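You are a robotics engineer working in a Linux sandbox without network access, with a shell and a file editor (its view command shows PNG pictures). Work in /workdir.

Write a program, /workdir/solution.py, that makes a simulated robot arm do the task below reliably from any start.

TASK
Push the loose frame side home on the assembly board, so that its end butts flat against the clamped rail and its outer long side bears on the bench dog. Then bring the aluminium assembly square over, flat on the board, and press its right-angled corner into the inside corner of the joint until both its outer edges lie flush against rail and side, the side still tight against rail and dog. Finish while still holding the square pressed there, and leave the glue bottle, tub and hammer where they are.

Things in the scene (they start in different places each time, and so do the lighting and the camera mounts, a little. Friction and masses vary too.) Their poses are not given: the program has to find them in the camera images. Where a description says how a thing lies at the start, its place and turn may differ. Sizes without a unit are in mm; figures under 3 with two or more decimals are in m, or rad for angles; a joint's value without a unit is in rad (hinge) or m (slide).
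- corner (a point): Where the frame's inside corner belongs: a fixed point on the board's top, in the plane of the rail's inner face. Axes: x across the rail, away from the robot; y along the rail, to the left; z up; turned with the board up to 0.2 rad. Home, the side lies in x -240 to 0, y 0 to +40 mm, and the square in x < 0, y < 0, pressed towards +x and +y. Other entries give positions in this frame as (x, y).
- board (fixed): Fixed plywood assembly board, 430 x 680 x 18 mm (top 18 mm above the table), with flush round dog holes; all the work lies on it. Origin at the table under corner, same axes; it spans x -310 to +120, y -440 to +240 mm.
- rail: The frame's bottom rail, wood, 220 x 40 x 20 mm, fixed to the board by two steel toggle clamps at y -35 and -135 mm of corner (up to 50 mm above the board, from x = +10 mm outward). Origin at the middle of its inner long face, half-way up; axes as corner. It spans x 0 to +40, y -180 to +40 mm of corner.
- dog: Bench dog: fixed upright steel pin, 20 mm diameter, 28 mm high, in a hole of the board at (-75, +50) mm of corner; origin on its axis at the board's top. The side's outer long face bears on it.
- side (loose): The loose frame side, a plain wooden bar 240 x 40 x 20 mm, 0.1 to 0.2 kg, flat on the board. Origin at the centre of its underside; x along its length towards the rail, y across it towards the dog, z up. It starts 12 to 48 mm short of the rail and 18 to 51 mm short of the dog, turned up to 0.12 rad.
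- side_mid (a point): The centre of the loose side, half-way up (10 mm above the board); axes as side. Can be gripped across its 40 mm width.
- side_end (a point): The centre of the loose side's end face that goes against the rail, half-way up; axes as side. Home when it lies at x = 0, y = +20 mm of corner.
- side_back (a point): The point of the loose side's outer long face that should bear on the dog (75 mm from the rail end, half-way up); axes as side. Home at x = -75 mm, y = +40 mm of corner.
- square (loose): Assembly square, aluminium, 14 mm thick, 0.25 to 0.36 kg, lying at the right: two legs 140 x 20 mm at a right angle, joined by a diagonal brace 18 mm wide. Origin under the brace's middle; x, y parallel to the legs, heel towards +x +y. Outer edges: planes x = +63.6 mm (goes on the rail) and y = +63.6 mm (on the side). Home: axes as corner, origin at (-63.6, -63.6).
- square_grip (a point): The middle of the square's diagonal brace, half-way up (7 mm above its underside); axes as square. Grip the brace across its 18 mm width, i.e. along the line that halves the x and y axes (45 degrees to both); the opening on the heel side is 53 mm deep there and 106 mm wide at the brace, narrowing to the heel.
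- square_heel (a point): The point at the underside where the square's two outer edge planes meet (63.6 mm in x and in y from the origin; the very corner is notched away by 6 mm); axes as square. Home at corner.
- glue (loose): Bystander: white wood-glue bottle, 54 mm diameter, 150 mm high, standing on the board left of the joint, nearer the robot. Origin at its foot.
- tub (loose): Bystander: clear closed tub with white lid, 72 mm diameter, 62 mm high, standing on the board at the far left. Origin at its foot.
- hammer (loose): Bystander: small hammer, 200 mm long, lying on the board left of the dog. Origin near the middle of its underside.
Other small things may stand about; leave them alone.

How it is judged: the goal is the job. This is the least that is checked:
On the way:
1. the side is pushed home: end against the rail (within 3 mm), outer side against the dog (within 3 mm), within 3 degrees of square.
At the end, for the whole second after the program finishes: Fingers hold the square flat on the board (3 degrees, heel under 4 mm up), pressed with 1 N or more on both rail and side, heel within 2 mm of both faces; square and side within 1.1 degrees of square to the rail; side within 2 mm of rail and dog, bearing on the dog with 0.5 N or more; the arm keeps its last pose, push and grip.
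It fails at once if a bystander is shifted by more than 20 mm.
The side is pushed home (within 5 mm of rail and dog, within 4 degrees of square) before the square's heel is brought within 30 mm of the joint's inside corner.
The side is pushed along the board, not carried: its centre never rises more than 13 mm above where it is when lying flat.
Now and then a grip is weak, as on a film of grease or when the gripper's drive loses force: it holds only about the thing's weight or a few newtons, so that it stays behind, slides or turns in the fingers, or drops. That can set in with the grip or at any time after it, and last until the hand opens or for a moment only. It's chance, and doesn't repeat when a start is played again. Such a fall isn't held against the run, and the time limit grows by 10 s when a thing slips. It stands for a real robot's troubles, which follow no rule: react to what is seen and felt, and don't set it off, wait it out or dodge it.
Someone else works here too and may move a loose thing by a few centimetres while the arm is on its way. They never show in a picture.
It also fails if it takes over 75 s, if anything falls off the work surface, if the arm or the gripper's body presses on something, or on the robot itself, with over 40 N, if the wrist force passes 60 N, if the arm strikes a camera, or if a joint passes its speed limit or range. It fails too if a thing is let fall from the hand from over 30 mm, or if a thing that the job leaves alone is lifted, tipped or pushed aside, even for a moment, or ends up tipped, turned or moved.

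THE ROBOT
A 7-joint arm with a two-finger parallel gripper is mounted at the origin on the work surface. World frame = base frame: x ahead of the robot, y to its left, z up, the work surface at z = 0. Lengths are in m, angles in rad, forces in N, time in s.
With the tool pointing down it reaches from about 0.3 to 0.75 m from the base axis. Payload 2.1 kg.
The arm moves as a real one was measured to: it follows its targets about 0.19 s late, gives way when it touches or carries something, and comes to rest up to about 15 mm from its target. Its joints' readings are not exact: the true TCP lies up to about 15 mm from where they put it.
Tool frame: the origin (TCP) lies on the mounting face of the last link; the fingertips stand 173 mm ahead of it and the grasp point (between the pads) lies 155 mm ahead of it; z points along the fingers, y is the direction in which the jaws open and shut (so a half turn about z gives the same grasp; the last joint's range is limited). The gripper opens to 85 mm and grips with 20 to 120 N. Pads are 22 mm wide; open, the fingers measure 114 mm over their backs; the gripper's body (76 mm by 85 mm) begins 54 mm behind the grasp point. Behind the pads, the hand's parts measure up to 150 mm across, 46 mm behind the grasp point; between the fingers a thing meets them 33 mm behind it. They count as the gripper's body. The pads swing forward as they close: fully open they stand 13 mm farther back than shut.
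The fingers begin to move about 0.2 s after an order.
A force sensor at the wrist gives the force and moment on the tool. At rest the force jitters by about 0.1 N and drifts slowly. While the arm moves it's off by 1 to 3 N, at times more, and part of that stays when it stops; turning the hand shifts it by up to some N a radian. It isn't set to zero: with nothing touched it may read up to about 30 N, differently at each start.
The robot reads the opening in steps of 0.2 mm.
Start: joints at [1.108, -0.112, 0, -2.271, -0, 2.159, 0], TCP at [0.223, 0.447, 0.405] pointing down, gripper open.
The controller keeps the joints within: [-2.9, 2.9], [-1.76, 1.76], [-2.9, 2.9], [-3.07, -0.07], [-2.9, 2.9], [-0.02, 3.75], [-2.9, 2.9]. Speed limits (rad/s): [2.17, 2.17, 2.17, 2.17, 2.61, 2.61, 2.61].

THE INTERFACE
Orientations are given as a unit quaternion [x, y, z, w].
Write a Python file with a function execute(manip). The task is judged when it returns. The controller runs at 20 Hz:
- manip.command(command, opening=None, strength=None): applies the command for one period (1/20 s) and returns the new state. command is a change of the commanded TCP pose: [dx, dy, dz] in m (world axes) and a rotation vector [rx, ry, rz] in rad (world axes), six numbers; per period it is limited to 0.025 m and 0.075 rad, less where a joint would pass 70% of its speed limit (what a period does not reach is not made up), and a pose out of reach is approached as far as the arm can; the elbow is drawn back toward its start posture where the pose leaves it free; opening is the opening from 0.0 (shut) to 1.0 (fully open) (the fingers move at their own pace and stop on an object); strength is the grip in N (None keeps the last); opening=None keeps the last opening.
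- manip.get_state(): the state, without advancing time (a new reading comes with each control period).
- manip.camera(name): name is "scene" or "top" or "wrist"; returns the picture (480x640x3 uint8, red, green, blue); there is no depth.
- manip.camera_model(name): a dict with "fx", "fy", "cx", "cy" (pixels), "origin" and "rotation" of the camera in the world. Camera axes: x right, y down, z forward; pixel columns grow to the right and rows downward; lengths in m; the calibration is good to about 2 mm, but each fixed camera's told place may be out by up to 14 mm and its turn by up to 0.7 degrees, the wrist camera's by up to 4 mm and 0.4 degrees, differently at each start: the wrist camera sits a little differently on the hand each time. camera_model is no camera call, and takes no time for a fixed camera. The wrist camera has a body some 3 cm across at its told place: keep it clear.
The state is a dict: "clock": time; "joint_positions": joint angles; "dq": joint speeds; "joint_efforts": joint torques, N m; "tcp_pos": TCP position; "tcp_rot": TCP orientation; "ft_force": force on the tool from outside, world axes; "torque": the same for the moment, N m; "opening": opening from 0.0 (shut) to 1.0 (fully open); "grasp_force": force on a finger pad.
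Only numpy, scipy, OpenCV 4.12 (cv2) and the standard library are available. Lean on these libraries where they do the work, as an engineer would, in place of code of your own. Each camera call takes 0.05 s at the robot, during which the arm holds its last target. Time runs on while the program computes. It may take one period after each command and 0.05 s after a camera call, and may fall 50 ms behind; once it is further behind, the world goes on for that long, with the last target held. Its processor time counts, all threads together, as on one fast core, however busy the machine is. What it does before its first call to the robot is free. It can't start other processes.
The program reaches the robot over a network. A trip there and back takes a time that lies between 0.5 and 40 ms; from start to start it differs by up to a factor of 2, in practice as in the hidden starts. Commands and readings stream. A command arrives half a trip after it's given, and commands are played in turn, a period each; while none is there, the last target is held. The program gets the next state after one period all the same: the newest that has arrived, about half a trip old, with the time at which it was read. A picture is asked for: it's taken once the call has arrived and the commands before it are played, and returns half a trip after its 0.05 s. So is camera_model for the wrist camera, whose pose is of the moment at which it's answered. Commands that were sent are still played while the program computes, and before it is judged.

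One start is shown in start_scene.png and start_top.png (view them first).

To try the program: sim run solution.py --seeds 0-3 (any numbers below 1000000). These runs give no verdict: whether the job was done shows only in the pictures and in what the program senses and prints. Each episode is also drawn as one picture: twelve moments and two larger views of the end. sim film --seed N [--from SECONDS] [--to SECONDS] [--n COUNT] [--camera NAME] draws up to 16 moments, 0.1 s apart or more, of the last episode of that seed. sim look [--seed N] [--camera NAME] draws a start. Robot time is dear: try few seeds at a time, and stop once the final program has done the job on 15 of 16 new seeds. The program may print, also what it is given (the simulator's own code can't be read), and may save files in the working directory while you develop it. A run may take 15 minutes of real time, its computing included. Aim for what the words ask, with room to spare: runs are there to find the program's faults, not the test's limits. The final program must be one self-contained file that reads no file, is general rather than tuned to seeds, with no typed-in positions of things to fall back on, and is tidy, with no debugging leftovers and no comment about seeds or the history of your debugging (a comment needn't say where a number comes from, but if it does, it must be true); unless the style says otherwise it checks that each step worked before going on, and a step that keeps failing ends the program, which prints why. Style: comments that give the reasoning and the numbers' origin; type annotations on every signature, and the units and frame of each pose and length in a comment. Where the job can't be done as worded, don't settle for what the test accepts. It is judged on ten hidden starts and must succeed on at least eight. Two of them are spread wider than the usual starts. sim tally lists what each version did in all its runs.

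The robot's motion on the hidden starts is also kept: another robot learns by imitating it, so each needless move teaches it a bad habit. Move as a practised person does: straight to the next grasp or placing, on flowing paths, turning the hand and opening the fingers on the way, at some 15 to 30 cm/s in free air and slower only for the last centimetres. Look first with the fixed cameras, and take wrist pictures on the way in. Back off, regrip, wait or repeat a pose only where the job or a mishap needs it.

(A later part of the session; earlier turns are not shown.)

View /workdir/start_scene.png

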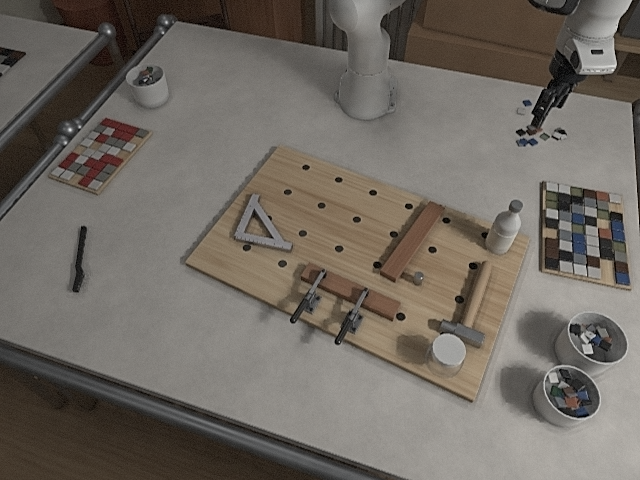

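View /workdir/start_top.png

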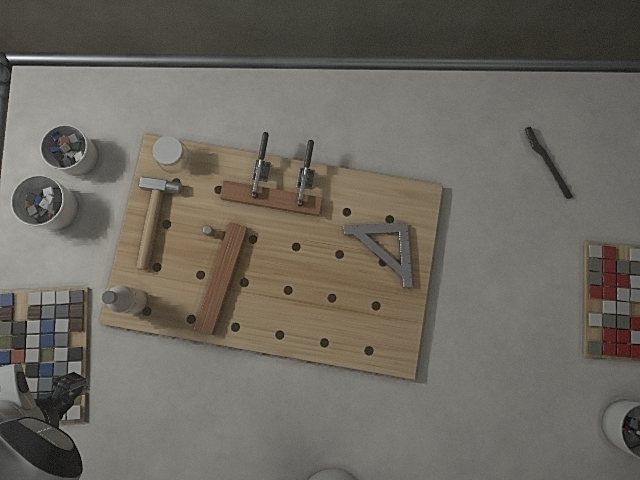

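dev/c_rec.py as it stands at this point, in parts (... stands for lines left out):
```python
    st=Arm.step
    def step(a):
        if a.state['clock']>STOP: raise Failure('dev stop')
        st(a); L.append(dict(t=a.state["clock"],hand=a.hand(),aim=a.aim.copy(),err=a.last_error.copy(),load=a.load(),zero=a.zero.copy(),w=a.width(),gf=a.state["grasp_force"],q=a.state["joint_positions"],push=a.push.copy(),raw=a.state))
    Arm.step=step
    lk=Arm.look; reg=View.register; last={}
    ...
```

```bash
cd /workdir; cat > dev/ed.py <<'E'
def edit(path,*pairs):
    s=open(path).read()
    for a,b in zip(pairs[::2],pairs[1::2]):
        if isinstance(a,tuple):
            i=s.index(a[0]); j=s.index(a[1],i); s=s[:i]+b+s[j:]
        else:
            assert s.count(a)==1,(s.count(a),a); s=s.replace(a,b)
    open(path,"w").write(s)
E
cat > /tmp/e.py <<'E'
import sys; sys.path.insert(0,"dev")
from ed import edit
edit("dev/a_vision.py",
"""        colour = (colour * inside).astype(np.float32)
""","""        # Nor does the rail, which has the side's colour and would seem to lengthen it.
        colour[box_distance(cells, RAIL_BOX) < 0.004] = -1
        colour = (colour * inside).astype(np.float32)
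""",
"""        return place if on_edge.sum() > 0.5 * seen.sum() else None
""","""        # Edges must be found in both directions: the side's long ones alone say nothing lengthwise.
        weakest = np.linalg.eigvalsh(normals[on_edge].T @ normals[on_edge])[0]
        return place if on_edge.sum() > 0.5 * seen.sum() and weakest > 3 else None
""")
edit("dev/b_motion.py",
("# The arm's lag of about","def ease"),'''# How the arm follows, fitted to test moves: aim(t - DEAD_TIME) = pose + DRAG pose' + INERTIA pose''.
DEAD_TIME, DRAG, INERTIA = 0.075, 0.14, 0.016  # s, s, s^2
# Joint friction leaves the arm some 5 mm and 1 degree off that; PID feedback takes it out.
GAIN, RESET_RATE, DAMPING = 0.7, 2.0, 0.06  # 1, 1/s, s
RESET_LIMIT = np.array([0.004] * 3 + [0.02] * 3)  # m, rad; larger errors are lag and pass by themselves
# The fingertips give way by about 2.5 mm/N sideways and 1 mm/N upwards (measured), so these
# rates settle a force at some 2.5/s, slow enough for the arm's lag.
FORCE_RATE = np.array([0.006, 0.006, 0.0025])  # m/s per N, board axes
TWIST_RATE = 0.08  # rad/s per N m
FORCE_LIMIT = 45.0  # N; short of the 60 N that the wrist may take


''',
("        self.expected = self.aim.copy()  # where","        self.strokes: list"),'''        self.follower = Follower(self.state["clock"], self.aim)
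        self.lead = np.zeros(4)  # how far the commands have run ahead of a hand that is held up
''',
"        self.last_error = np.zeros(6)\n","""        self.error = np.zeros(6)  # position (m) and rotation vector (rad) still to go, board frame
        self.feedback = np.zeros(6)  # the proportional and derivative terms now in the commands
""",
"class Arm:",'''class Follower:
    """A model of the lagging arm, free of friction and contact: where the hand should be by now."""

    def __init__(self, clock: float, pose: Array) -> None:
        self.clock, self.pose, self.speed = clock, pose.copy(), np.zeros(4)  # s; a hand pose, its rate
        self.clocks, self.aims = np.array([clock]), pose[None].copy()  # the latest commands

    def record(self, clock: float, aim: Array) -> None:
        """Note a command that moves the aim to this hand pose in the period from clock (s)."""
        self.clocks = np.append(self.clocks[-12:], np.maximum([clock, clock + PERIOD], self.clocks[-1]))
        self.aims = np.vstack([self.aims[-12:], self.aims[-1], aim])

    def advance(self, clock: float) -> None:
        """Run the model on to clock (s)."""
        times, step = np.linspace(self.clock, clock, 2 + int((clock - self.clock) / 0.01), retstep=True)
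        for aim in np.transpose([np.interp(times[1:] - DEAD_TIME, self.clocks, axis) for axis in self.aims.T]):
            self.speed += step * (aim - self.pose - DRAG * self.speed) / INERTIA
            self.pose += step * self.speed
        self.clock = clock

    def shift(self, change: Array) -> None:
        """Move the whole motion by a change of hand pose."""
        self.pose += change
        self.aims += change

    def pin(self, axes: Array, hand: Array) -> None:
        """Put the model at rest at a hand pose along the axes marked true."""
        self.pose[axes] = self.aims[:, axes] = hand[axes]
        self.speed[axes] = 0


class Arm:''',
("    def halt(self)","        # Turns are meant"),'''    def halt(self) -> None:
        """Drop all strokes and pushes, and stay where the hand is."""
        self.strokes, self.climb, self.let_turn = [], 0.0, False
        self.push[:] = np.nan
        self.rest(np.full(4, True))

    def rest(self, axes: Array) -> None:
        """Along the axes marked true, make the aim what the hand's pose is."""
        hand = self.hand()
        self.lead[axes] += (self.aim - hand)[axes]
        self.aim[axes] = hand[axes]
        self.follower.pin(axes, hand)
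        self.error[HAND_AXES[axes]] = self.feedback[HAND_AXES[axes]] = 0

    def step(self) -> None:
        """Command one period."""
        tool, load, clock = self.tool(), self.load(), self.state["clock"]
        if np.linalg.norm(load[:3]) > FORCE_LIMIT:
            raise Failure(f"the hand met a force of {np.linalg.norm(load[:3]):.0f} N")
        elapsed = max(clock - self.follower.clock, PERIOD)
        self.follower.advance(clock)
        yielding = np.append(~np.isnan(self.push), self.let_turn)
        self.rest(yielding)

        planned = np.array([0, 0, self.climb * PERIOD, 0])
        for stroke in self.strokes:
            planned += stroke.progress(self.time + PERIOD) - stroke.progress(self.time)
        self.time += PERIOD
        self.strokes = [stroke for stroke in self.strokes if stroke.start + stroke.duration > self.time]
        by_force = np.append(np.clip(FORCE_RATE * (self.push - load[:3]), -0.03, 0.03), -TWIST_RATE * load[3])
        planned = np.where(yielding, by_force * PERIOD, planned)
        self.aim += planned
        self.follower.record(clock, self.aim)

        # Feedback compares the hand with where its lag should have it, not with the aim.
        due = self.follower.pose
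        upright = Rotation.from_euler("z", due[3]).as_matrix() @ HAND_DOWN
        error = np.append((due - self.hand(tool))[:3], Rotation.from_matrix(upright @ tool.axes.T).as_rotvec())
        feedback = GAIN * error + DAMPING * (error - self.error) / elapsed
        move = feedback - self.feedback + RESET_RATE * PERIOD * np.clip(error, -RESET_LIMIT, RESET_LIMIT)
        self.error, self.feedback = error, feedback
        # Once a push has ended its lead is taken back, or the hand would spring forward on release.
        unwound = np.where(yielding, 0.0, np.clip(0.4 * self.lead, -0.006, 0.006))
        self.lead -= unwound
        move[HAND_AXES] += planned - unwound

''',
"HAND_DOWN = np","HAND_AXES = np.array([0, 1, 2, 5])  # where a hand pose's entries sit in a six-axis command\nHAND_DOWN = np",
"""        self.board = self.board @ told @ view.pose.inverse()
""","""        # The hand has not moved by this, only its coordinates: the caller steers it anew.
        old = self.hand()
        self.board = self.board @ told @ view.pose.inverse()
        change = self.hand() - old
        self.aim += change
        self.follower.shift(change)
""",
"BEAR_DOWN = 4.0  # N that","BEAR_DOWN = -4.0  # N along z that",
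"elif arm.load()[2] > 4.0:","elif arm.load()[2] < -4.0:",
"""        if miss(arm.aim) > 0.006:
""","""        confirmed = miss(arm.aim) < 0.006 and arm.aim[2] < grip.height + 0.004  # still around it
        if not confirmed:
""",
"""        confirmed = arm.aim[2] < CLEAR_HEIGHT and arm.climb <= 0  # already around it, after a slip
""","",
"""            arm.seek_height(floor, 0.15 if floor > arm.aim[2] else min(0.02 + 1.8 * arm.aim[2], 0.2))
            arm.step()
        arm.climb = 0.0
""","""            # 4 cm/s where a finger could meet the thing's top; no haste to the bottle's height.
            sink = np.interp(arm.aim[2] - floor * (floor == BOTTLE_HEIGHT), [0, 0.035, 0.1], [0.02, 0.055, 0.2])
            arm.seek_height(floor, 0.15 if floor > arm.aim[2] else sink)
            arm.step()
""",
"""            arm.step()
            widths.append(arm.width())
""","""            arm.seek_height(grip.height, 0.03)
            arm.step()
            widths.append(arm.width())
        arm.climb = 0.0
""",
"""        if abs(arm.width() - grip.width) > 0.004:""","""        if abs(arm.width() + 0.002 - grip.width) > 0.004:  # a firm grip reads about 2 mm narrow""",
"""                break
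            arm.step()

    def slide""","""                break
            arm.step()
        arm.zero += arm.load()

    def slide""",
'''x, y, down, _ = job.arm.load()''','''x, y, z, _ = job.arm.load()''',"{down:.1f}","{-z:.1f}")
edit("dev/c_rec.py","a.last_error","a.error","STOP=14","STOP=30")
E
python3 /tmp/e.py; bash dev/go.sh 3 | tee /tmp/o; python3 dev/show.py $(grep -oP "REC \K\d+" /tmp/o) 0 30 2
```

View /workdir/pics/m.png

```text
seed 3: ran (18.73 s, 0.07 s of it while the program computed)
  peaks (forces smoothed over 0.04 s; joint_speed as a share of its limit): {'wrist_N': 14.39, 'joint_speed': 0.26}
  printed:
    Done: the square is held with 7.3 N towards the rail, 7.8 N towards the side, 6.4 N down.
    reach(si)@0.3 close(si)@4.2 slide(si)@4.9 press_home(si)@5.7 release(si)@6.9 reach(sq)@7.2 close(sq)@11.2 slide(sq)@11.9 press_home(sq)@14.3
    REC 91960 F after 1s [ 0. -0.  0.] gf 81.2610895279795
seed 3 drawn, picture: /workdir/pics/film_20_3.png
1 run
0.32 [-408.   335.7  214.5   61.5] e [0. 0. 0.] [-0.1  0.  -0. ] F [ 0.2  0.  -0.2] -0.00 w85.1 g0 q7 -0.00 z [-2.8 -0.  -0.1]
0.42 [-408.   335.7  214.5   61.5] e [ 0. -0. -0.] [-0.1  0.  -0. ] F [ 0.1 -0.1  0. ] 0.00 w85.1 g0 q7 -0.00 z [-2.7 -0.  -0.2]
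0.52 [-407.7  335.5  214.4   61.4] e [ 0.1 -0.2 -0.7] [-0.1  0.  -0. ] F [0.4 0.2 0. ] -0.00 w84.5 g0 q7 -0.00 z [-2.7  0.  -0.2]
0.62 [-406.4  333.7  213.    61.2] e [ 0.1 -0.8 -2.5] [-0.   0.  -0.1] F [ 0.4 -0.3 -1. ] -0.00 w71.6 g0 q7 0.00 z [-2.6 -0.1 -0.4]
0.72 [-403.5  328.3  209.2   60.6] e [ 0.1 -0.6 -3.4] [ 0.2 -0.2 -0.3] F [ 0.5 -0.9  0.2] -0.01 w66.0 g0 q7 0.00 z [-2.5 -0.4 -0.7]
0.82 [-397.8  321.3  203.1   59.3] e [-0.5 -0.4 -2.3] [ 0.5 -0.4 -0.5] F [-0.5 -0.7  0.9] 0.00 w66.0 g0 q7 0.01 z [-2.2 -0.5 -0.4]
0.92 [-390.1  312.8  196.2   57.3] e [-2.  -1.9  0.7] [ 0.5 -0.4 -0.4] F [ 0.4 -0.8  0.5] 0.01 w66.0 g0 q7 0.02 z [-2.8 -1.   0.1]
1.02 [-382.2  300.7  191.1   55. ] e [-2.9 -3.7  3.7] [ 0.5 -0.6 -0.4] F [-0.4 -0.6  0. ] -0.00 w66.0 g0 q7 0.03 z [-2.5 -1.2  0.5]
1.12 [-373.8  284.9  189.4   52.3] e [-2.3 -4.3  4.3] [ 0.6 -0.8 -0.4] F [-1.1  0.4  1. ] 0.00 w66.0 g0 q7 0.05 z [-2.8 -1.3  0.8]
1.22 [-363.2  266.6  190.    49.2] e [-1.9 -3.9  2.3] [ 0.5 -0.8 -0.4] F [ 1.2  1.3 -0.3] -0.00 w66.0 g0 q7 0.06 z [-3.  -1.3  0.9]
1.32 [-351.   246.   190.8   45.8] e [-2.6 -3.  -0.2] [ 0.3 -0.5 -0.4] F [ 0.1  0.5 -1.2] -0.00 w66.0 g0 q7 0.08 z [-2.7 -0.8  0.3]
1.42 [-339.2  223.4  190.2   42.1] e [-2.9 -1.5 -1.1] [ 0.2 -0.3 -0.4] F [-1.4  0.5  0.1] 0.01 w66.0 g0 q7 0.10 z [-2.4 -0.2 -0.9]
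1.52 [-327.7  200.2  188.9   38.3] e [-1.8  0.1 -0.1] [ 0.2 -0.3 -0.4] F [1.6 0.8 1.7] 0.01 w66.0 g0 q7 0.12 z [-3.1  0.2 -0.6]
1.62 [-315.1  177.5  188.5   34.3] e [-0.5  0.6  1.1] [ 0.3 -0.4 -0.4] F [ 0.3 -0.8 -1.4] -0.01 w66.0 g0 q7 0.14 z [-2.5  0.8 -0.1]
1.72 [-301.2  154.7  189.3   30.2] e [-0.3  0.2  1.1] [ 0.2 -0.3 -0.5] F [-2.3  0.3 -1.5] -0.01 w66.0 g0 q7 0.16 z [-2.2  0.3 -0.6]
1.82 [-287.1  130.9  190.5   26.1] e [-0.7  0.1  0. ] [ 0.1 -0.1 -0.4] F [-0.4 -0.2  1.2] 0.01 w66.0 g0 q7 0.17 z [-2.9  0.4 -1.2]
1.92 [-273.7  106.6  191.    22. ] e [-1.   1.  -0.8] [ 0.   0.  -0.4] F [-0.5  0.9  1.7] 0.00 w66.0 g0 q7 0.19 z [-3.1  0.6 -0.5]
2.02 [-261.8   83.2  190.7   18. ] e [-0.3  2.1 -0.9] [-0.   0.  -0.3] F [ 0.8 -2.2 -1.1] -0.00 w66.0 g0 q7 0.20 z [-3.4  1.1  0. ]
2.12 [-251.5   61.6  190.4   14.2] e [ 1.6  2.6 -0.5] [-0.   0.  -0.3] F [ 0.9  0.1 -0.6] -0.01 w66.0 g0 q7 0.22 z [-2.6  0.5 -0.5]
2.22 [-242.1   41.9  190.3   10.7] e [ 4.3  2.1 -0.6] [-0.2  0.1 -0.3] F [-0.6  0.6 -0.6] 0.01 w66.0 g0 q7 0.23 z [-2.3  0.3 -0.5]
2.41 [-224.4    7.5  177.3    4.8] e [ 6.5  1.5 -4.2] [-1.1  0.1 -0.3] F [ 0.2  1.7 -2.7] 0.02 w66.0 g0 q7 0.24 z [-3.   0.3 -0.6]
2.51 [-217.6   -5.1  166.5    2.9] e [ 5.5  3.3 -3.9] [-0.9  0.2 -0.2] F [0.5 0.6 1.1] -0.02 w66.0 g0 q7 0.25 z [-2.8  1.2 -1.5]
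2.61 [-211.2  -11.7  154.1    1.3] e [ 5.1  2.8 -3.4] [-0.5  0.1 -0.2] F [-0.2 -1.   1.8] -0.01 w66.0 g0 q7 0.26 z [-2.6  1.1 -1.2]
2.71 [-203.3  -18.7  138.5   -0.5] e [ 3.7  0.7 -4. ] [-0.   0.4 -0.1] F [-0.4 -0.5  0.1] -0.01 w66.0 g0 q7 0.27 z [-3.   0.4 -0.1]
2.90 [-191.7  -36.8  101.3   -4.1] e [ 2.5  2.  -4.2] [0.1 0.5 0.5] F [1.1 0.4 2.4] 0.01 w66.0 g0 q7 0.27 z [-3.3  0.  -0.4]
3.00 [-190.9  -43.6   84.    -5.1] e [ 4.4  4.2 -1.2] [ 0.3 -0.1  0.8] F [0.6 0.6 0.6] 0.00 w66.0 g0 q7 0.26 z [-2.8  0.5  0.8]
3.10 [-187.9  -45.3   72.7   -5.3] e [4.9 5.4 0.4] [ 0.5 -0.4  0.7] F [ 1.3  0.1 -0.2] 0.01 w66.0 g0 q7 0.25 z [-2.5  1.   0.8]
3.20 [-184.7  -42.7   63.8   -5.2] e [ 1.5  3.5 -0.7] [0.5 0.1 0.6] F [-0.7 -0.3 -0.7] -0.02 w66.0 g0 q7 0.24 z [-2.2  0.8  0.6]
3.40 [-185.8  -41.    45.4   -5.2] e [-0.9  0.2 -2.2] [ 0.3 -0.1  0.6] F [ 0.4 -0.3  0.3] -0.00 w66.0 g0 q7 0.22 z [-2.7  0.6  0.3]
3.50 [-187.   -43.    37.6   -5.2] e [ 0.2  2.4 -0.1] [ 0.5 -0.5  0.7] F [0.5 0.3 0. ] -0.00 w66.0 g0 q7 0.22 z [-2.4  0.4  0.4]
3.60 [-184.7  -43.1   33.4   -5.1] e [-0.7  4.2  1.3] [ 0.6 -0.4  0.7] F [ 0.   0.3 -0.5] 0.00 w66.0 g0 q7 0.21 z [-2.3  0.3  0.2]
3.70 [-183.2  -40.7   30.5   -5. ] e [-3.1  3.1  0.7] [0.3 0.1 0.6] F [-0.8 -0.2 -0.2] -0.00 w66.0 g0 q7 0.20 z [-2.5  0.6 -0. ]
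3.80 [-184.6  -38.6   27.1   -4.9] e [-3.1  0.7 -0.3] [0.2 0.1 0.4] F [-0.7 -1.  -0.2] 0.00 w66.0 g0 q7 0.20 z [-2.5  0.6 -0. ]
3.90 [-185.8  -38.3   22.9   -4.9] e [-1.2 -0.5 -0.8] [ 0.2 -0.2  0.3] F [-0.3 -0.6 -0.6] 0.00 w66.0 g0 q7 0.20 z [-2.5  0.6 -0. ]
4.00 [-185.1  -39.4   18.3   -4.9] e [-1.   0.1 -0.7] [ 0.2 -0.1  0.3] F [-0.4  0.2 -0.7] -0.00 w66.0 g0 q7 0.20 z [-2.5  0.6 -0. ]
4.10 [-184.6  -40.4   13.7   -4.9] e [-2.   1.3 -0.2] [0.1 0.1 0.3] F [-0.4 -0.1 -0.4] -0.00 w66.0 g0 q7 0.19 z [-2.5  0.6 -0. ]
4.20 [-185.8  -40.6    9.5   -4.8] e [-1.6  2.   0.6] [0.1 0.  0.3] F [-1.5  0.   0.2] -0.01 w66.0 g0 q7 0.19 z [-2.5  0.6 -0. ]
4.30 [-186.9  -39.6    6.7   -4.7] e [-0.1  1.5  1.2] [ 0.1 -0.2  0.2] F [-0.5 -0.3 -0.2] -0.00 w66.0 g0 q7 0.19 z [-2.5  0.6 -0. ]
4.40 [-186.5  -38.5    5.7   -4.6] e [0.2 0.2 1.1] [ 0.1 -0.2  0.1] F [-0.4 -0.3 -0.3] -0.01 w66.0 g0 q7 0.19 z [-2.5  0.6 -0. ]
4.50 [-185.8  -38.4    5.7   -4.6] e [-0.6 -0.5  0.7] [ 0. -0.  0.] F [-0.1 -0.4 -0.2] -0.00 w65.4 g0 q7 0.19 z [-2.5  0.6 -0. ]
4.60 [-185.8  -39.1    5.6   -4.8] e [-0.9 -0.   0.7] [-0.   0.   0.1] F [-0.3 -0.  -0.3] 0.00 w51.8 g0 q7 0.19 z [-2.5  0.6 -0. ]
4.70 [-185.4  -39.2    6.1   -4.8] e [-0.9  0.7  1. ] [-0.1  0.   0.2] F [ 0.5 -1.   0.3] 0.08 w38.1 g63 q7 0.19 z [-2.5  0.6 -0. ]
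4.80 [-185.4  -38.7    6.3   -4.8] e [-1.7  0.2  0.1] [-0.2  0.1  0.2] F [ 0.2 -0.1  2.2] 0.01 w38.1 g63 q7 0.19 z [-2.5  0.6 -0. ]
5.00 [-185.7  -38.5    5.9   -4.8] e [-1.  -0.2  0. ] [-0.2  0.   0.2] F [ 1.2  0.2 -5.6] -0.05 w38.3 g64 q7 0.19 z [-2.5  0.6 -0. ]
5.10 [-185.7  -38.5    5.9   -4.8] e [-0.9 -0.2  0. ] [-0.3  0.   0.2] F [ 0.9  0.9 -5.7] -0.09 w38.3 g64 q7 0.19 z [-2.5  0.6 -0. ]
5.20 [-185.6  -38.3    6.    -4.8] e [-0.6  0.3  0. ] [-0.3  0.   0.3] F [ 0.2  1.7 -3.1] 0.02 w38.3 g63 q7 0.19 z [-2.5  0.6 -0. ]
5.30 [-185.6  -36.1    6.1   -4.6] e [0.4 1.4 0. ] [-0.3  0.   0.4] F [-0.3  0.9  1. ] 0.03 w38.3 g63 q7 0.19 z [-2.5  0.6 -0. ]
5.40 [-184.6  -30.4    6.2   -3.9] e [2.6 1.3 0. ] [-0.4  0.1  0.2] F [0.1 0.1 0.3] 0.02 w38.1 g63 q7 0.19 z [-2.5  0.6 -0. ]
5.50 [-180.8  -22.9    6.3   -2.9] e [3.9 0.3 0. ] [-0.5  0.2 -0.2] F [0.8 0.4 0.6] -0.02 w38.3 g63 q7 0.19 z [-2.5  0.6 -0. ]
5.60 [-174.1  -15.6    6.4   -2.3] e [2.9 0.1 0. ] [-0.5  0.5 -0.5] F [ 0.6  0.3 -2. ] -0.02 w38.3 g63 q7 0.19 z [-2.5  0.6 -0. ]
5.79 [-164.4   -5.5    6.2   -1.9] e [0.1 2.8 0. ] [-0.5  0.7 -0.1] F [ 0.5  0.4 -3. ] 0.01 w38.3 g63 q7 0.21 z [-2.4  0.5 -0. ]
5.89 [-161.2   -1.1    6.3   -1.5] e [-0.8  3.2  0. ] [-0.4  0.6  0.1] F [ 0.5 -0.2 -3.2] 0.02 w38.3 g63 q7 0.21 z [-2.1  1.1 -0. ]
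5.99 [-158.5    4.2    6.3   -0.9] e [-0.7  2.9  0. ] [-0.4  0.6 -0.1] F [ 0.6  0.3 -3. ] 0.00 w38.3 g63 q7 0.21 z [-2.1  1.  -0. ]
6.09 [-155.5   10.3    6.3   -0.5] e [-0.2  1.6  0. ] [-0.4  0.6 -0.3] F [-0.1  0.  -3.1] -0.00 w38.3 g63 q7 0.22 z [-1.8  1.5 -0. ]
6.19 [-152.4   15.2    6.4   -0.3] e [0. 0. 0.] [-0.3  0.5 -0.2] F [-0.2 -0.  -4. ] 0.01 w38.3 g63 q7 0.23 z [-1.8  1.5 -0. ]
6.29 [-149.5   17.7    6.4   -0.3] e [0. 0. 0.] [-0.3  0.4 -0.1] F [ 0.8 -0.7 -3.9] 0.03 w38.3 g63 q7 0.23 z [-1.8  1.5 -0. ]
6.39 [-147.6   18.5    6.3   -0.4] e [0. 0. 0.] [-0.2  0.3 -0. ] F [ 1.6  1.9 -4.6] 0.20 w38.3 g64 q7 0.24 z [-1.8  1.5 -0. ]
6.49 [-147.2   18.6    6.3   -0.5] e [0. 0. 0.] [-0.1  0.   0.1] F [ 3.7  2.9 -5.6] 0.09 w38.3 g64 q7 0.24 z [-1.8  1.5 -0. ]
6.59 [-147.2   18.6    6.4   -0.5] e [0. 0. 0.] [ 0.  -0.3  0.1] F [ 4.6  3.7 -6.4] 0.14 w38.3 g64 q7 0.24 z [-1.8  1.5 -0. ]
6.69 [-147.2   18.7    6.4   -0.6] e [0. 0. 0.] [ 0.1 -0.4  0.1] F [ 5.2  3.9 -6.5] 0.13 w38.3 g64 q7 0.24 z [-1.8  1.5 -0. ]
6.79 [-147.1   18.7    6.4   -0.6] e [0. 0. 0.] [ 0.1 -0.4  0.1] F [ 5.   4.3 -6.6] 0.15 w38.3 g64 q7 0.25 z [-1.8  1.5 -0. ]
6.98 [-147.5   19.7    5.9   -0.6] e [-0. -0. -0.] [ 0.2 -0.3  0. ] F [ 5.1  4.5 -6.5] 0.17 w38.3 g64 q7 0.25 z [-1.8  1.5 -0. ]
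7.08 [-147.5   19.7    5.9   -0.6] e [-0. -0. -0.] [ 0.2 -0.3  0. ] F [ 5.3  3.7 -6.3] 0.15 w38.3 g64 q7 0.25 z [-1.8  1.5 -0. ]
7.18 [-147.7   19.9    5.5   -0.6] e [0.  0.1 0. ] [ 0.2 -0.3  0. ] F [-1.3 -1.  -0.1] -0.02 w45.3 g0 q7 0.25 z [-1.8  1.5 -0. ]
7.28 [-148.3   21.7    4.8   -0.4] e [ 0.4 -1.1  0.8] [ 0.2 -0.4 -0.1] F [0.3 0.  0.1] -0.00 w59.8 g0 q7 0.25 z [-3.3  0.6 -0.1]
7.38 [-148.7   22.6    4.7   -0.3] e [ 1.1 -2.7  1.3] [ 0.1 -0.5 -0.3] F [ 0.7 -0.6  0.1] 0.00 w66.0 g0 q7 0.25 z [-3.3  0.6 -0.1]
7.48 [-148.1   22.2    4.9   -0.4] e [ 1.  -2.8  2.1] [ 0.1 -0.5 -0.3] F [ 0.7 -0.4  0.4] -0.00 w66.0 g0 q7 0.25 z [-3.3  0.6 -0.1]
7.58 [-145.4   21.7    7.7   -0.5] e [-0.5 -2.2  5.2] [ 0.1 -0.3 -0.2] F [0.5 0.1 1.5] 0.01 w66.0 g0 q7 0.25 z [-3.3  0.6 -0.1]
7.68 [-141.6   21.9   16.3   -0.6] e [-4.3 -2.1  9.1] [-0.1  0.3 -0.1] F [1.3 0.1 1.1] -0.01 w66.0 g0 q7 0.25 z [-3.3  0.6 -0.1]
7.78 [-141.4   21.3   31.1   -0.6] e [-6.6 -3.1 11. ] [-0.2  0.5 -0.2] F [1.2 0.5 0.5] 0.00 w66.0 g0 q7 0.25 z [-3.3  0.6 -0.1]
7.88 [-142.8   18.    50.5   -1.2] e [-5.6 -4.5  9.4] [-0.2  0.1 -0.4] F [ 0.6 -0.7 -1.6] 0.00 w66.0 g0 q7 0.25 z [-2.9  0.9  0.1]
7.98 [-141.1    9.7   70.2   -2.4] e [-6.2 -5.7  5. ] [-0.3 -0.  -0.4] F [ 0.5 -0.6 -1. ] -0.02 w66.0 g0 q7 0.26 z [-2.4  0.1 -0.7]
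8.08 [-139.8   -4.9   84.3   -4.2] e [-9.5 -4.9  1.1] [-0.3  0.5 -0.3] F [-2.1 -1.1 -0.5] 0.00 w59.0 g0 q7 0.27 z [-2.4 -0.1 -1.1]
8.18 [-143.4  -24.4   90.5   -6.4] e [-9.8 -2.2  1.2] [-0.2  0.8 -0.3] F [0.4 1.4 0.5] 0.02 w44.9 g0 q7 0.27 z [-2.9 -0.  -1.3]
8.28 [-149.1  -45.1   91.8   -9. ] e [-6.   0.1  3.9] [-0.1  0.3 -0.3] F [ 0.6 -0.5 -0.2] -0.02 w44.1 g0 q7 0.28 z [-2.5  0.1 -1.2]
8.38 [-151.8  -65.9   92.9  -11.9] e [-3.4 -0.2  5.2] [-0.  -0.  -0.4] F [ 0.9  0.9 -1.3] -0.01 w44.1 g0 q7 0.29 z [-2.5  0.  -0.9]
8.48 [-152.4  -88.5   94.9  -15.1] e [-4.2 -2.   3.4] [-0.   0.  -0.5] F [-1.2 -0.4  0.3] -0.01 w44.1 g0 q7 0.30 z [-2.6  0.5 -1.3]
8.58 [-154.2 -114.7   96.3  -18.5] e [-5.6 -2.6  0.5] [-0.   0.2 -0.5] F [-0.9 -0.4 -0.3] -0.01 w44.1 g0 q7 0.31 z [-3.1  0.4 -0.9]
8.68 [-158.8 -143.3   95.8  -22.1] e [-4.7 -0.8 -0.9] [ 0.   0.1 -0.5] F [-0.5  0.7 -0.5] 0.01 w44.1 g0 q7 0.31 z [-3.3  0.  -0.9]
8.78 [-164.3 -171.4   94.4  -25.7] e [-1.7  1.5 -0.2] [ 0.1 -0.1 -0.4] F [1.6 0.2 0.8] 0.02 w44.1 g0 q7 0.32 z [-3.3  0.2 -0.4]
8.88 [-168.7 -196.5   94.1  -29.2] e [0.9 2.2 0.6] [ 0.1 -0.3 -0.4] F [-0.5  2.1  0.6] -0.01 w44.1 g0 q7 0.32 z [-2.5  0.1 -0.2]
8.98 [-173.  -218.8   94.4  -32.4] e [3.1 0.4 0.7] [ 0.2 -0.3 -0.5] F [-2.2  0.8  0.4] -0.00 w44.1 g0 q7 0.33 z [-2.9  1.1  0.1]
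9.18 [-173.3 -255.6  100.   -37.3] e [ 5.  -1.5 -2.4] [ 0.2  0.3 -0.6] F [ 0.2  1.  -1.9] 0.02 w44.1 g0 q7 0.34 z [-3.5  1.5  0.3]
9.28 [-174.  -268.6  101.3  -38.9] e [ 4.8  0.4 -4.6] [ 0.4  0.6 -0.7] F [ 1.4 -0.5 -0.1] -0.01 w44.1 g0 q7 0.35 z [-3.2  1.4 -0.2]
9.38 [-175.1 -279.1   99.5  -40.8] e [ 4.  -0.3 -5. ] [ 0.5  0.6 -0.6] F [ 0.8 -1.9 -0.9] -0.03 w44.1 g0 q7 0.36 z [-2.6  1.3 -0.4]
9.57 [-180.6 -300.7   86.2  -44.6] e [ 5.7 -2.6 -3.5] [-0.2 -0.2  0.2] F [-0.6  1.3 -0.7] 0.02 w44.1 g0 q7 0.36 z [-2.2  0.5 -0.8]
9.68 [-183.1 -309.3   76.8  -45.8] e [ 7.9 -1.2 -2.8] [-0.3 -0.9  0.6] F [0.4 0.9 0.4] 0.01 w44.1 g0 q7 0.36 z [-2.3  1.  -0.9]
9.78 [-180.3 -314.5   68.8  -46.3] e [ 6.8  0.2 -3.4] [-0.1 -0.9  0.7] F [-0.2 -0.8 -0.4] 0.00 w44.1 g0 q7 0.36 z [-2.3  1.3 -0.7]
9.88 [-177.7 -315.9   59.3  -46.6] e [ 2.7  0.3 -4.4] [ 0.2 -0.2  0.6] F [-0.7 -0.   0.3] -0.00 w44.1 g0 q7 0.35 z [-2.5  1.  -0.7]
10.07 [-182.  -317.7   38.6  -47.1] e [ 3.8 -1.5 -1.7] [-0.1 -0.6  0.5] F [-1.  -1.2  1. ] -0.01 w44.1 g0 q7 0.34 z [-2.6  0.5 -0.2]
10.18 [-182.2 -319.1   33.3  -47.1] e [ 5.8 -0.3  0.4] [-0.2 -1.   0.6] F [ 0.7  0.4 -0.1] 0.01 w44.1 g0 q7 0.34 z [-2.6 -0.   0.4]
10.28 [-179.1 -319.5   31.4  -46.9] e [3.6 1.9 0.1] [ 0.1 -0.5  0.6] F [-0.6  0.8 -0. ] -0.00 w44.1 g0 q7 0.33 z [-2.6  0.3  0.2]
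10.38 [-177.5 -317.5   31.   -46.6] e [ 0.9  1.8 -0.8] [ 0.2 -0.1  0.5] F [ 0.  -0.7 -0.3] -0.01 w44.1 g0 q7 0.33 z [-2.6  0.7  0.2]
10.47 [-176.8 -315.7   30.7  -46.5] e [-0.   0.2 -0.9] [ 0.  -0.1  0.5] F [ 0.2 -0.3 -0.1] -0.01 w44.1 g0 q7 0.33 z [-2.6  0.5  0.1]
10.57 [-177.2 -315.4   29.3  -46.4] e [-0.1 -0.6 -1.1] [-0.1 -0.1  0.5] F [-0.  -0.5 -0.2] 0.00 w44.1 g0 q7 0.33 z [-2.6  0.5  0.1]
10.68 [-177.6 -316.4   26.2  -46.4] e [ 0.3 -0.  -1.5] [-0.1 -0.1  0.5] F [ 0.3 -0.1  0.1] -0.00 w44.1 g0 q7 0.33 z [-2.6  0.5  0.1]
10.78 [-177.7 -317.3   21.9  -46.3] e [ 0.5  1.1 -1.7] [-0.1 -0.1  0.4] F [ 0.2 -0.2  0.7] 0.01 w44.1 g0 q7 0.33 z [-2.6  0.5  0.1]
10.88 [-177.9 -316.7   16.8  -46.3] e [ 0.7  1.2 -1.3] [-0.1 -0.   0.3] F [-0.1 -0.  -0.2] 0.00 w44.1 g0 q7 0.33 z [-2.6  0.5  0.1]
10.97 [-178.  -315.5   12.1  -46.1] e [ 0.9  0.  -0.6] [-0.1 -0.1  0.2] F [-0.6 -0.  -0.1] 0.00 w44.1 g0 q7 0.33 z [-2.6  0.5  0.1]
11.07 [-178.  -315.     8.5  -46.1] e [ 0.9 -1.  -0.1] [-0.1 -0.2  0.1] F [-0.  -0.7  0.4] -0.01 w44.1 g0 q7 0.33 z [-2.6  0.5  0.1]
11.18 [-178.  -315.4    5.8  -46.1] e [ 0.8 -1.  -0. ] [-0.1 -0.1  0.1] F [-0.1 -0.4  0.2] -0.00 w44.1 g0 q7 0.33 z [-2.6  0.5  0.1]
11.28 [-178.4 -316.     4.1  -46.2] e [ 1.1 -0.3 -0. ] [-0.1 -0.   0.2] F [ 0.  -0.2  0.1] 0.01 w44.1 g0 q7 0.33 z [-2.6  0.5  0.1]
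11.38 [-178.6 -315.9    3.3  -46.3] e [ 1.5 -0.1  0.1] [-0.2 -0.1  0.3] F [-0.2 -0.3 -0.2] 0.00 w44.1 g0 q7 0.33 z [-2.6  0.5  0.1]
11.47 [-178.1 -315.2    3.2  -46.2] e [ 1.3 -0.5  0.2] [-0.2 -0.   0.3] F [ 0.2 -0.4  0.1] -0.01 w43.5 g0 q7 0.33 z [-2.6  0.5  0.1]
11.57 [-177.3 -314.6    3.4  -46.2] e [ 0.5 -1.2  0.2] [-0.3  0.1  0.2] F [ 0.1 -0.4 -0.2] -0.01 w29.6 g0 q7 0.33 z [-2.6  0.5  0.1]
11.68 [-176.7 -314.7    3.8  -46.2] e [-0.1 -1.6  0.3] [-0.3  0.1  0.2] F [ 0.9 -0.1  1.9] -0.07 w15.5 g74 q7 0.33 z [-2.6  0.5  0.1]
11.78 [-176.4 -315.     3.8  -46.2] e [-0.6 -1.1  0.1] [-0.3  0.2  0.2] F [ 0.5 -1.1 -1.6] 0.00 w15.3 g81 q7 0.33 z [-2.6  0.5  0.1]
12.06 [-177.1 -316.     3.   -46.1] e [-0.7 -1.   0. ] [-0.3  0.2  0. ] F [ 0.3 -0.7 -2.3] 0.06 w15.3 g81 q7 0.33 z [-2.6  0.5  0.1]
12.16 [-177.1 -316.1    3.   -46.1] e [-0.7 -0.9  0. ] [-0.3  0.2  0. ] F [ 0.1 -0.3 -1.3] 0.06 w15.3 g81 q7 0.33 z [-2.6  0.5  0.1]
12.26 [-177.1 -316.     3.   -45.9] e [-0.6 -0.5  0. ] [-0.3  0.2 -0.1] F [-0.2  0.4 -1.4] 0.06 w15.3 g81 q7 0.33 z [-2.6  0.5  0.1]
12.36 [-176.9 -315.5    3.   -45.7] e [-0.1  0.8  0. ] [-0.2  0.2 -0.3] F [ 0.1  1.3 -1.8] 0.02 w15.3 g81 q7 0.33 z [-2.6  0.5  0.1]
12.46 [-175.8 -313.3    3.   -45.7] e [0.5 2.7 0. ] [-0.2  0.1 -0.4] F [ 0.8  2.  -2.5] 0.02 w15.3 g81 q7 0.34 z [-2.6  0.5  0.1]
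12.56 [-173.4 -308.5    3.1  -45.8] e [0.7 4.3 0. ] [-0.1  0.1 -0.3] F [ 0.   2.1 -3.6] 0.02 w15.3 g81 q7 0.35 z [-2.6  0.5  0.1]
12.66 [-170.  -301.     3.1  -45.8] e [0.4 4.9 0. ] [-0.2  0.2 -0.2] F [ 0.8  2.1 -4.3] 0.02 w15.3 g81 q7 0.37 z [-2.6  0.5  0.1]
12.76 [-165.9 -291.3    3.3  -45.7] e [-0.2  4.5  0. ] [-0.1  0.2 -0.2] F [ 0.5  2.3 -3.7] 0.01 w15.3 g81 q7 0.40 z [-2.6  0.5  0.1]
12.86 [-161.6 -280.3    3.4  -45.6] e [-0.8  3.5  0. ] [-0.1  0.2 -0.2] F [ 1.   1.7 -3.6] 0.02 w15.3 g81 q7 0.43 z [-2.6  0.5  0.1]
12.96 [-157.4 -268.8    3.6  -45.6] e [-1.1  2.7  0. ] [-0.1  0.2 -0.2] F [-0.6  1.7 -4.1] 0.02 w15.3 g81 q7 0.45 z [-2.6  0.5  0.1]
13.06 [-153.2 -256.5    3.8  -45.6] e [-0.7  2.6  0. ] [-0.1  0.2 -0.1] F [ 0.4  2.5 -3.5] 0.02 w15.3 g81 q7 0.48 z [-2.6  0.5  0.1]
13.16 [-148.6 -242.1    4.   -45.6] e [0.1 2.6 0. ] [-0.   0.2 -0.1] F [ 0.4  1.6 -1.9] 0.01 w15.3 g81 q7 0.52 z [-2.6  0.5  0.1]
13.26 [-142.9 -225.8    4.2  -45.5] e [0.7 2.  0. ] [-0.   0.3 -0.1] F [ 2.1  2.6 -1.6] 0.01 w15.3 g81 q7 0.55 z [-2.6  0.5  0.1]
13.45 [-131.7 -194.8    3.9  -45.3] e [-0.6 -0.1  0. ] [ 0.   0.6 -0.2] F [-0.5  0.1 -4.4] 0.00 w15.3 g81 q7 0.62 z [-2.6  0.5  0.1]
13.55 [-127.1 -184.9    4.1  -45.2] e [-1.8 -1.1  0. ] [ 0.   0.8 -0.3] F [ 1.3  1.8 -3.4] -0.01 w15.3 g81 q7 0.64 z [-2.6  0.5  0.1]
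13.65 [-123.8 -176.7    4.2  -45.3] e [-1.3  1.5  0. ] [ 0.1  0.8 -0.2] F [-0.1  2.1 -3.2] 0.02 w15.3 g81 q7 0.66 z [-2.6  0.5  0.1]
13.75 [-119.6 -165.4    4.4  -45.4] e [-0.   4.2  0. ] [0.1 0.6 0. ] F [ 1.3  3.6 -4.9] 0.02 w15.3 g81 q7 0.69 z [-2.6  0.5  0.1]
13.85 [-113.5 -149.8    4.6  -45.3] e [-0.   3.7  0. ] [0.  0.5 0.1] F [ 0.9  3.2 -3.3] 0.02 w15.3 g81 q7 0.72 z [-2.6  0.5  0.1]
13.95 [-107.3 -133.7    4.8  -45.1] e [-1.1  0.4  0. ] [-0.1  0.6 -0.1] F [ 0.7  0.8 -4.4] 0.01 w15.3 g81 q7 0.75 z [-2.6  0.5  0.1]
14.05 [-102.8 -121.2    5.   -45. ] e [-1.5 -2.2  0. ] [-0.1  0.5 -0.2] F [ 2.  -0.  -5.3] 0.01 w15.3 g81 q7 0.77 z [-2.6  0.5  0.1]
14.15 [ -99.5 -113.5    5.2  -45.1] e [-0.9 -1.5  0. ] [-0.1  0.4 -0.1] F [ 1.7  1.6 -4.6] 0.01 w15.3 g81 q7 0.79 z [-2.6  0.5  0.1]
14.35 [ -94.8 -101.     5.1  -45.2] e [-0.1  3.4  0. ] [-0.   0.3  0.1] F [-0.   1.9 -4.2] 0.01 w15.3 g81 q7 0.82 z [-2.6  0.5  0.1]
14.45 [-92.1 -95.1   5.2 -45.1] e [-1.   2.4  0. ] [-0.1  0.3  0. ] F [ 0.6  0.4 -4.5] 0.01 w15.3 g81 q7 0.83 z [-2.5  1.4  0.1]
14.55 [-90.4 -90.7   5.3 -45.1] e [-1.5  0.8  0. ] [-0.1  0.3 -0. ] F [ 0.4  0.6 -4.3] -0.00 w15.3 g81 q7 0.83 z [-2.2  1.6  0.1]
14.65 [-88.6 -87.    5.3 -45.2] e [-1.1 -0.1  0. ] [-0.   0.2  0. ] F [ 0.2  0.8 -4.1] -0.01 w15.3 g81 q7 0.84 z [-2.   2.1  0.1]
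14.75 [-85.9 -83.4   5.4 -45.1] e [-0.1  0.   0. ] [-0.   0.1  0. ] F [ 0.3 -1.2 -4. ] -0.00 w15.3 g81 q7 0.85 z [-1.6  2.2  0.1]
14.85 [-82.2 -79.5   5.5 -45.1] e [0.7 0.3 0. ] [-0.1  0.1 -0. ] F [ 1.   0.8 -4.3] -0.01 w15.3 g81 q7 0.85 z [-1.5  2.   0.1]
14.95 [-77.9 -75.    5.6 -45.1] e [1.  0.2 0. ] [-0.1  0.1 -0. ] F [-0.2 -0.7 -3.9] -0.00 w15.3 g81 q7 0.86 z [-1.1  2.3  0.1]
15.05 [-73.6 -70.6   5.6 -45.1] e [0. 0. 0.] [-0.1  0.  -0. ] F [ 0.4  0.6 -3.9] -0.01 w15.3 g81 q7 0.87 z [-1.2  2.   0.1]
15.15 [-69.9 -67.1   5.7 -45.1] e [0. 0. 0.] [-0.1  0.  -0. ] F [-0.7 -0.7 -5.2] 0.00 w15.3 g81 q7 0.87 z [-1.2  2.   0.1]
15.25 [-66.9 -64.5   5.7 -45.1] e [0. 0. 0.] [-0.1  0.  -0. ] F [ 0.5 -0.2 -4.4] -0.00 w15.3 g81 q7 0.88 z [-1.2  2.   0.1]
15.35 [-64.8 -63.1   5.8 -45.1] e [0. 0. 0.] [-0.1  0.  -0. ] F [ 1.1  1.5 -4. ] -0.05 w15.3 g81 q7 0.88 z [-1.2  2.   0.1]
15.45 [-64.7 -63.1   5.8 -45.1] e [0. 0. 0.] [ 0.1 -0.4 -0. ] F [ 3.9  3.  -6. ] -0.08 w15.3 g81 q7 0.88 z [-1.2  2.   0.1]
15.55 [-64.6 -63.    5.8 -45.1] e [0. 0. 0.] [ 0.2 -0.7 -0. ] F [ 5.2  4.3 -6.3] -0.10 w15.3 g81 q7 0.88 z [-1.2  2.   0.1]
15.65 [-64.5 -62.9   5.9 -45.2] e [0. 0. 0.] [ 0.2 -0.8 -0. ] F [ 5.7  5.5 -6.6] -0.12 w15.3 g81 q7 0.89 z [-1.2  2.   0.1]
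15.75 [-64.5 -62.9   5.9 -45.2] e [0. 0. 0.] [ 0.3 -0.8 -0. ] F [ 6.5  6.7 -6.4] -0.12 w15.3 g81 q7 0.89 z [-1.2  2.   0.1]
15.85 [-64.4 -62.8   5.9 -45.2] e [0. 0. 0.] [ 0.3 -0.8 -0. ] F [ 7.2  7.1 -6.4] -0.12 w15.3 g81 q7 0.89 z [-1.2  2.   0.1]
15.95 [-64.4 -62.8   5.9 -45.2] e [0. 0. 0.] [ 0.3 -0.9 -0. ] F [ 7.6  7.3 -6.4] -0.12 w15.3 g81 q7 0.89 z [-1.2  2.   0.1]
16.23 [-64.7 -62.5   6.  -45.2] e [0. 0. 0.] [ 0.3 -0.9 -0. ] F [ 7.3  7.8 -6.4] -0.10 w15.3 g81 q7 0.89 z [-1.2  2.   0.1]
pic 0.12 n=-1 [0. 0. 0. 0.] [('side', array([-159.8,  -41.7,   -4.3])), ('square', array([-177.5, -315. ,   -0.9]))] 
pic 0.20 n=-1 [0. 0. 0. 0.] [] 
pic 2.36 n=5 [-234.7   24.7  184.     7.8] [('side', array([-158.6,  -41.7,   -4.5]))] (array([646.7, 124.9,  25. ]), array([-0.5, -0.7,  1.8]))
pic 2.85 n=5 [-195.8  -27.8  121.8   -2.2] [('side', array([-159.5,  -40.9,   -4.3]))] (array([644.7, 125.4,  23.9]), array([-0.7, -0.6,  1.9]))
pic 3.35 n=4 [-184.1  -41.    55.2   -5.3] [('side', array([-158.7,  -41. ,   -4.6]))] (array([643.5, 126.7,  23.3]), array([-0.5, -0.7,  2.1]))
pic 4.90 n=0 [-185.6  -38.6    6.1   -4.8] [('side', array([-158.4,  -40.5,   -4.1]))] (array([643.5, 126.7,  23.3]), array([-0.5, -0.7,  2.1]))
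pic 5.69 n=2 [-172.4  -14.5    6.3   -2.4] [('side', array([-145.7,  -15.7,   -2. ]))] (array([644.4, 129.1,  23.4]), array([-0.5, -0.7,  2.4]))
pic 6.88 n=1 [-147.5   19.7    5.9   -0.6] [('side', array([-120.4,   19.3,   -0.2]))] (array([644.8, 128.2,  23.9]), array([-0.6, -0.7,  2.4]))
pic 9.07 n=5 [-170.2 -224.7   96.5  -33.3] [('square', array([-177. , -315.3,   -0.9]))] (array([642.1, 123.6,  21.2]), array([-0.8, -0.5,  2. ]))
pic 9.53 n=5 [-176.4 -289.3   95.2  -42.7] [('square', array([-177. , -315.8,   -1.1]))] (array([641. , 121.5,  17.9]), array([-0.9, -0.4,  1.8]))
pic 9.97 n=2 [-178.4 -317.6   53.7  -46.9] [('square', array([-177.1, -316.1,   -1. ]))] (array([639.2, 124.3,  17.8]), array([-0.9, -0.3,  2.1]))
pic 11.87 n=2 [-177.2 -316.     3.   -46.3] [('square', array([-175.8, -316.4,   -1.2]))] (array([639.4, 125.6,  18.5]), array([-0.9, -0.3,  2.2]))
pic 11.96 n=-1 [0. 0. 0. 0.] [('side', array([-118.4,   17.7,    0.2]))] 
pic 13.35 n=1 [-142.2 -219.4    3.6  -45.4] [('square', array([-140.8, -219.8,   -0.3]))] (array([641.6, 126.5,  19.4]), array([-0.9, -0.3,  2.2]))
pic 14.30 n=1 [ -98.1 -107.3    5.   -45.2] [('square', array([ -96.8, -107.7,   -0.1]))] (array([643.4, 126.1,  19.7]), array([-0.9, -0.4,  2.2]))
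pic 16.10 n=1 [-64.7 -62.5   5.9 -45.2] [('square', array([-63.3, -63.4,   0. ]))] (array([643.7, 125.8,  19.7]), array([-0.9, -0.4,  2.2]))
pic 16.18 n=-1 [0. 0. 0. 0.] [('side', array([-118.6,   18.3,    0.6]))]
```

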